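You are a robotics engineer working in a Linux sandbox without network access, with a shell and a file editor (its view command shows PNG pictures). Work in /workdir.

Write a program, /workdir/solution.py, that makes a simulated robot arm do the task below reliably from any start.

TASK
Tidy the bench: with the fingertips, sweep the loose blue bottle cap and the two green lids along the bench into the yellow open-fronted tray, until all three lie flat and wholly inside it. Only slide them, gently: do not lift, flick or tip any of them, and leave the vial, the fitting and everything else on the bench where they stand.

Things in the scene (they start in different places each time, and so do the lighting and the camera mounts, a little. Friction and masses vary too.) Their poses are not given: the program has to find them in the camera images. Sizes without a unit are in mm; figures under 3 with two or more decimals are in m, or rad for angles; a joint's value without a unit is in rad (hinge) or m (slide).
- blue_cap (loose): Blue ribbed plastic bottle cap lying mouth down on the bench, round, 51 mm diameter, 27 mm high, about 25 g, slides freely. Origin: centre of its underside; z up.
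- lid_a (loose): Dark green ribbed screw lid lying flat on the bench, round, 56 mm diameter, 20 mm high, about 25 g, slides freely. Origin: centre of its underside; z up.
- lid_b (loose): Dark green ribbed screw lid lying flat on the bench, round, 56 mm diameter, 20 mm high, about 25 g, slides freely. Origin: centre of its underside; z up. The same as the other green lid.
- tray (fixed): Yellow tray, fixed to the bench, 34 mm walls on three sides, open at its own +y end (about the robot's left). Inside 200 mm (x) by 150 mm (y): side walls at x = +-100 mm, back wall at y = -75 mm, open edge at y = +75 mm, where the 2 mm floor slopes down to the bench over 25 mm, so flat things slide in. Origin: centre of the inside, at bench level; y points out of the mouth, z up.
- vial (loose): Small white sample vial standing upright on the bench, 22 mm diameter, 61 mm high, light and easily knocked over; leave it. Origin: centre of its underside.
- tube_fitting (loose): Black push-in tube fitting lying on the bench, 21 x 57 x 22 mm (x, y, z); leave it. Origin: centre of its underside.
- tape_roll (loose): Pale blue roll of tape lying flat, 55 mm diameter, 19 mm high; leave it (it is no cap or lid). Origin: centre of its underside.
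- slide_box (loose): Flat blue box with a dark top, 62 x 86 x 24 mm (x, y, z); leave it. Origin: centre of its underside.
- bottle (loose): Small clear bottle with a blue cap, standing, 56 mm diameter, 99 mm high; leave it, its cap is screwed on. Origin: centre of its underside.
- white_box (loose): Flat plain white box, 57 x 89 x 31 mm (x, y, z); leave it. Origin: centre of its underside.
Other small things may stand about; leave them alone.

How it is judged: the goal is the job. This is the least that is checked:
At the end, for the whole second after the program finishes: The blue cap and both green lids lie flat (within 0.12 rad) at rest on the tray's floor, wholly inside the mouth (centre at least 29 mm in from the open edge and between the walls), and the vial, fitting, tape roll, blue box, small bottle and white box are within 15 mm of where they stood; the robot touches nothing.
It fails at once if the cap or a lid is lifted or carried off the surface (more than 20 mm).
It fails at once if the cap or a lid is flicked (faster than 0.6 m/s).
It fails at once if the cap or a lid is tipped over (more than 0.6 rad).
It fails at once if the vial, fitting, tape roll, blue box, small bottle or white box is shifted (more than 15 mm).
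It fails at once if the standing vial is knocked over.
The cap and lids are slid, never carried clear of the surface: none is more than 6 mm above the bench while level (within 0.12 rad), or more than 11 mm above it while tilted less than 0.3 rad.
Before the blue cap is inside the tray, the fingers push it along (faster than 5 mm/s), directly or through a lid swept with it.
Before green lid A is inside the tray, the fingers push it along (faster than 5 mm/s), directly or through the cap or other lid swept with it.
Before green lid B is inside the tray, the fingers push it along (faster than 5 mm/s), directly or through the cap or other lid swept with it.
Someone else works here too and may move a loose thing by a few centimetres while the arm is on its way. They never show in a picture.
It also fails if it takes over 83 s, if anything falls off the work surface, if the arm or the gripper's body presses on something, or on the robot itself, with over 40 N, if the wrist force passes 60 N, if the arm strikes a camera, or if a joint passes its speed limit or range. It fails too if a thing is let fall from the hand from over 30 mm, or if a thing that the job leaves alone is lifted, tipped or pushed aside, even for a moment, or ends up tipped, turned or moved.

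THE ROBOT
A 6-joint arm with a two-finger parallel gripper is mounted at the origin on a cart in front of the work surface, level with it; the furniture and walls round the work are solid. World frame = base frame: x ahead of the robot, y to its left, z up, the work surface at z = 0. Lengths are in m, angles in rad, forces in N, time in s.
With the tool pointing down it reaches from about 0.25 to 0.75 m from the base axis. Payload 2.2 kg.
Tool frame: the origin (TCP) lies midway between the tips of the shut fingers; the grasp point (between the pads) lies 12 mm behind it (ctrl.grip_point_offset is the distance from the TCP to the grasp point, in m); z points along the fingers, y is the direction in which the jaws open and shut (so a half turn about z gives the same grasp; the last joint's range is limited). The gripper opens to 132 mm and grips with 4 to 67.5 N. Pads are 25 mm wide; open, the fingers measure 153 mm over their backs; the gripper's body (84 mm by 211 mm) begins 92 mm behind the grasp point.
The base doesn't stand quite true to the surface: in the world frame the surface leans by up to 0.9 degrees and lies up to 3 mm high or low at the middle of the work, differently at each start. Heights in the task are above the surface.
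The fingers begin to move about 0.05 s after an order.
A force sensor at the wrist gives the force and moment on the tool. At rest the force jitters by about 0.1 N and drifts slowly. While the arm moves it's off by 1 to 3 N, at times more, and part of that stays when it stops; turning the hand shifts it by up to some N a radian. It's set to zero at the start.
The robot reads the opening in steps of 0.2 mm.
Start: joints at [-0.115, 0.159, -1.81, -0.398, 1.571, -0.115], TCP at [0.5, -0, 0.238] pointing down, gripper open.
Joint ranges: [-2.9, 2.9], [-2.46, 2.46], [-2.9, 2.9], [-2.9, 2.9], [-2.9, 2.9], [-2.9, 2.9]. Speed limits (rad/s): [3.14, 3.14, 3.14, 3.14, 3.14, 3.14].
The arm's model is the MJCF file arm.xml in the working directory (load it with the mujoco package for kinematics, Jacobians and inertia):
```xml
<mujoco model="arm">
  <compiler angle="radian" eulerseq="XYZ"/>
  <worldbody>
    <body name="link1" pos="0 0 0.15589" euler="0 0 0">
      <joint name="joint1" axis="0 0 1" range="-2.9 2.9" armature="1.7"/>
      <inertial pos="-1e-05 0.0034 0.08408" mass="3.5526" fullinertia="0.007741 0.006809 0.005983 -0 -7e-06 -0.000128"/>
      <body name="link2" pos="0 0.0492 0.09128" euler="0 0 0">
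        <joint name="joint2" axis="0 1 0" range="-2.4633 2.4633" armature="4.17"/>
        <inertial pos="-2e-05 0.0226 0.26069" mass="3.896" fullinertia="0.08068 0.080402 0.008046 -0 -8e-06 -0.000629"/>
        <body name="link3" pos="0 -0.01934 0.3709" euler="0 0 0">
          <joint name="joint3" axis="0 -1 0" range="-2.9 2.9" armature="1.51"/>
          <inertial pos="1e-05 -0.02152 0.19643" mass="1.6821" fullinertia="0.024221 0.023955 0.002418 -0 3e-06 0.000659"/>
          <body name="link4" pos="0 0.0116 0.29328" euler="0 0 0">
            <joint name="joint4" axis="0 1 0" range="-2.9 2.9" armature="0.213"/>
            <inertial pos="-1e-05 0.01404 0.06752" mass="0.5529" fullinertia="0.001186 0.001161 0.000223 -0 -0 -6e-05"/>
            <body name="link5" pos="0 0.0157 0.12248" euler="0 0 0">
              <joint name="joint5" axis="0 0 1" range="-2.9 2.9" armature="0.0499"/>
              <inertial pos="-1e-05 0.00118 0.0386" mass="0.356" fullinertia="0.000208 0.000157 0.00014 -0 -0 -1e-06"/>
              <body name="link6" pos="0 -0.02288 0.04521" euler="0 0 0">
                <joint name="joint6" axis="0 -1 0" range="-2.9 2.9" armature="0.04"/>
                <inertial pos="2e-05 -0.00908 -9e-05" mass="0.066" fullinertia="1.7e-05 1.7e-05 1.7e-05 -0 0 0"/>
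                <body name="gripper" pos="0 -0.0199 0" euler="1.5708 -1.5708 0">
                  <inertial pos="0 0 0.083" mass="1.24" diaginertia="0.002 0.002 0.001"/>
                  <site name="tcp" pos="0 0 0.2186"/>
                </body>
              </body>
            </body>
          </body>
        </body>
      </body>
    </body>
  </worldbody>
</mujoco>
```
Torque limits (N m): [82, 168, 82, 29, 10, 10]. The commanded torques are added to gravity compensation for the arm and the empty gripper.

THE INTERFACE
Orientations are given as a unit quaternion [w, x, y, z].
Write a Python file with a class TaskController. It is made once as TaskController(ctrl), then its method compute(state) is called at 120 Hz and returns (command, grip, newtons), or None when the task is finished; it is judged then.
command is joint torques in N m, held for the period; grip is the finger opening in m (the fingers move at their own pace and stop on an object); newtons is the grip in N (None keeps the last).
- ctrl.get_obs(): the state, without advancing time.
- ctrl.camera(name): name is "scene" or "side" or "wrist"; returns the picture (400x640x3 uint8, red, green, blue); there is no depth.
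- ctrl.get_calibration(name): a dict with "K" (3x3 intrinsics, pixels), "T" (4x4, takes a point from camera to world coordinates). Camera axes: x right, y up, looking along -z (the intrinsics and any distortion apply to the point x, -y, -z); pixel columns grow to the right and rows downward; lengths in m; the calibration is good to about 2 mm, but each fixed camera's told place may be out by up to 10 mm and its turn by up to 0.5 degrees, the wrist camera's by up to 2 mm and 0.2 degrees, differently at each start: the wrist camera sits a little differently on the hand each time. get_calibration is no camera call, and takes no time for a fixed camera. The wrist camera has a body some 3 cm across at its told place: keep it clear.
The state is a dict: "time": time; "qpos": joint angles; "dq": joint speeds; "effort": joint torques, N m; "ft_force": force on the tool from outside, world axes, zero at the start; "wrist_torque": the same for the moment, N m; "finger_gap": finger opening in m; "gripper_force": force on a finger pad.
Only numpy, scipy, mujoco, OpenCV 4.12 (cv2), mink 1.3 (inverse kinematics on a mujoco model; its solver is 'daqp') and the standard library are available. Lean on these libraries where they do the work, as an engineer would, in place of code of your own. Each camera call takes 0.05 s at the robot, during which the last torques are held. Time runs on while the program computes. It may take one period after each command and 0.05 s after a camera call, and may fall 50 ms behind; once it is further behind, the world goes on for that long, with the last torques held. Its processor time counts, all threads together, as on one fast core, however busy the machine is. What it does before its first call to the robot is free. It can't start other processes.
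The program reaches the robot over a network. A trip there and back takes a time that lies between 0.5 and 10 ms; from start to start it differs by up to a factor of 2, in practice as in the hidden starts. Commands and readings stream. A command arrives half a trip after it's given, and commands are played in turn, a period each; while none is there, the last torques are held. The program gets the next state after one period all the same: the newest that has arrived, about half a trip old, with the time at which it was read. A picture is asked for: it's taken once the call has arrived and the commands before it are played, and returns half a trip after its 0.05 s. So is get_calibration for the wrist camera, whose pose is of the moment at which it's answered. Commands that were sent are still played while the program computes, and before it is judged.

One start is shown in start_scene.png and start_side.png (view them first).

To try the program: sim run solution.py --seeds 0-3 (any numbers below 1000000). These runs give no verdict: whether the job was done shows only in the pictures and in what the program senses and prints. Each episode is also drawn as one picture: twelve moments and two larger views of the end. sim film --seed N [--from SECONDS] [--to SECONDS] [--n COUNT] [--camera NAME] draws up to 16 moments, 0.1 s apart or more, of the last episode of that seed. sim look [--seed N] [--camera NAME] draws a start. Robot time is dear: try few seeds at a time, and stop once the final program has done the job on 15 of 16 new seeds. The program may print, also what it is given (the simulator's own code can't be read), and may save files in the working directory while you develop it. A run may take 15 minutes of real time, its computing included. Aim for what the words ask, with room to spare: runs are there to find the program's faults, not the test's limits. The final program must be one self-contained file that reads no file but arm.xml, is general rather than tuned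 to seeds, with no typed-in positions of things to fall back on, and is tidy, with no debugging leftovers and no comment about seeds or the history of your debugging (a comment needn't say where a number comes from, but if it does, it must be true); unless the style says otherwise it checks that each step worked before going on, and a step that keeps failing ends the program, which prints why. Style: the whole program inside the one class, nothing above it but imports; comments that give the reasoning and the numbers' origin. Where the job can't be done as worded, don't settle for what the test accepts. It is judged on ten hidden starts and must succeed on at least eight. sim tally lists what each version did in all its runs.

View /workdir/start_scene.png

View /workdir/start_side.png

```bash
cd /workdir; ls -la; cat arm.xml | head -5; sim --help; sim run --help; sim look --help; sim film --help; nproc; python -V
```

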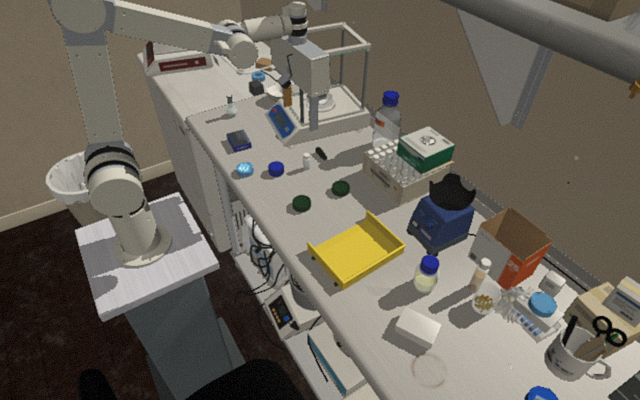

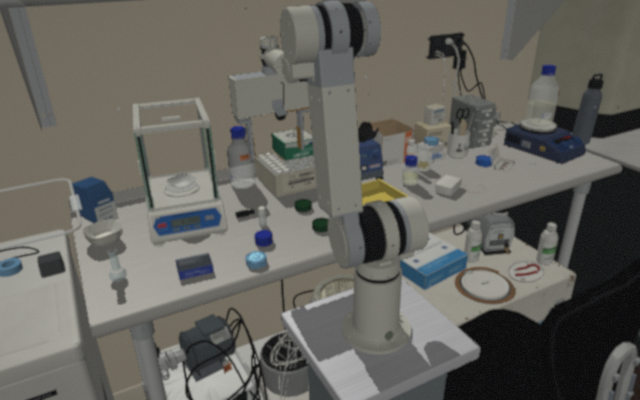

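```text
total 820
drwxr-xr-x  3 agent agent   4096 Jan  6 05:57 .
drwxr-xr-x 23 root  root    4096 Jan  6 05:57 ..
-rw-r--r--  1 agent agent   2059 Jan  1  1970 arm.xml
drwxr-xr-x  2 agent agent   4096 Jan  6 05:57 pics
-rw-r--r--  1 agent agent 466502 Jan  1  1970 start_scene.png
-rw-r--r--  1 agent agent 354867 Jan  1  1970 start_side.png
<mujoco model="arm">
  <compiler angle="radian" eulerseq="XYZ"/>
  <worldbody>
    <body name="link1" pos="0 0 0.15589" euler="0 0 0">
      <joint name="joint1" axis="0 0 1" range="-2.9 2.9" armature="1.7"/>
usage: sim [-h] {run,look,film,tally} ...

positional arguments:
  {run,look,film,tally}

options:
  -h, --help            show this help message and exit
usage: sim run [-h] [--seeds SEEDS] [--film] program

positional arguments:
  program

options:
  -h, --help     show this help message and exit
  --seeds SEEDS
  --film
usage: sim look [-h] [--seed SEED] [--camera CAMERA]

options:
  -h, --help       show this help message and exit
  --seed SEED
  --camera CAMERA
usage: sim film [-h] [--seed SEED] [--from START] [--to STOP] [--n N]
                [--camera CAMERA]

options:
  -h, --help       show this help message and exit
  --seed SEED
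  --from START
  --to STOP
  --n N
  --camera CAMERA
4
Python 3.13.15
```

```bash
cd /workdir; for s in 0 1 2 3 4 5 6 7; do sim look --seed $s --camera scene; done; sim look --seed 0 --camera wrist;sim look --seed 1 --camera wrist; ls pics; python -c "import matplotlib, PIL"
```

```text
picture: /workdir/pics/look_1.png
picture: /workdir/pics/look_2.png
picture: /workdir/pics/look_3.png
picture: /workdir/pics/look_4.png
picture: /workdir/pics/look_5.png
picture: /workdir/pics/look_6.png
picture: /workdir/pics/look_7.png
picture: /workdir/pics/look_8.png
picture: /workdir/pics/look_9.png
picture: /workdir/pics/look_10.png
look_1.png
look_10.png
look_2.png
look_3.png
look_4.png
look_5.png
look_6.png
look_7.png
look_8.png
look_9.png
Traceback (most recent call last):
  File "<string>", line 1, in <module>
    import matplotlib, PIL
ModuleNotFoundError: No module named 'matplotlib'
```

```bash
cd /workdir; python -c "
import cv2,numpy as np
ims=[cv2.imread(f'pics/look_{i}.png') for i in range(1,11)]
print([i.shape for i in ims])
c=[cv2.resize(i[80:350,170:500],None,fx=1.6,fy=1.6,interpolation=cv2.INTER_CUBIC) for i in ims[:8]]
cv2.imwrite('m.png',np.vstack([np.hstack(c[:3]),np.hstack(c[3:6]),np.hstack(c[6:8]+[c[0]*0])]))
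cv2.imwrite('w.png',np.hstack(ims[8:]))
"
```

View /workdir/m.png

View /workdir/w.png

```text
[(400, 640, 3), (400, 640, 3), (400, 640, 3), (400, 640, 3), (400, 640, 3), (400, 640, 3), (400, 640, 3), (400, 640, 3), (400, 640, 3), (400, 640, 3)]
```

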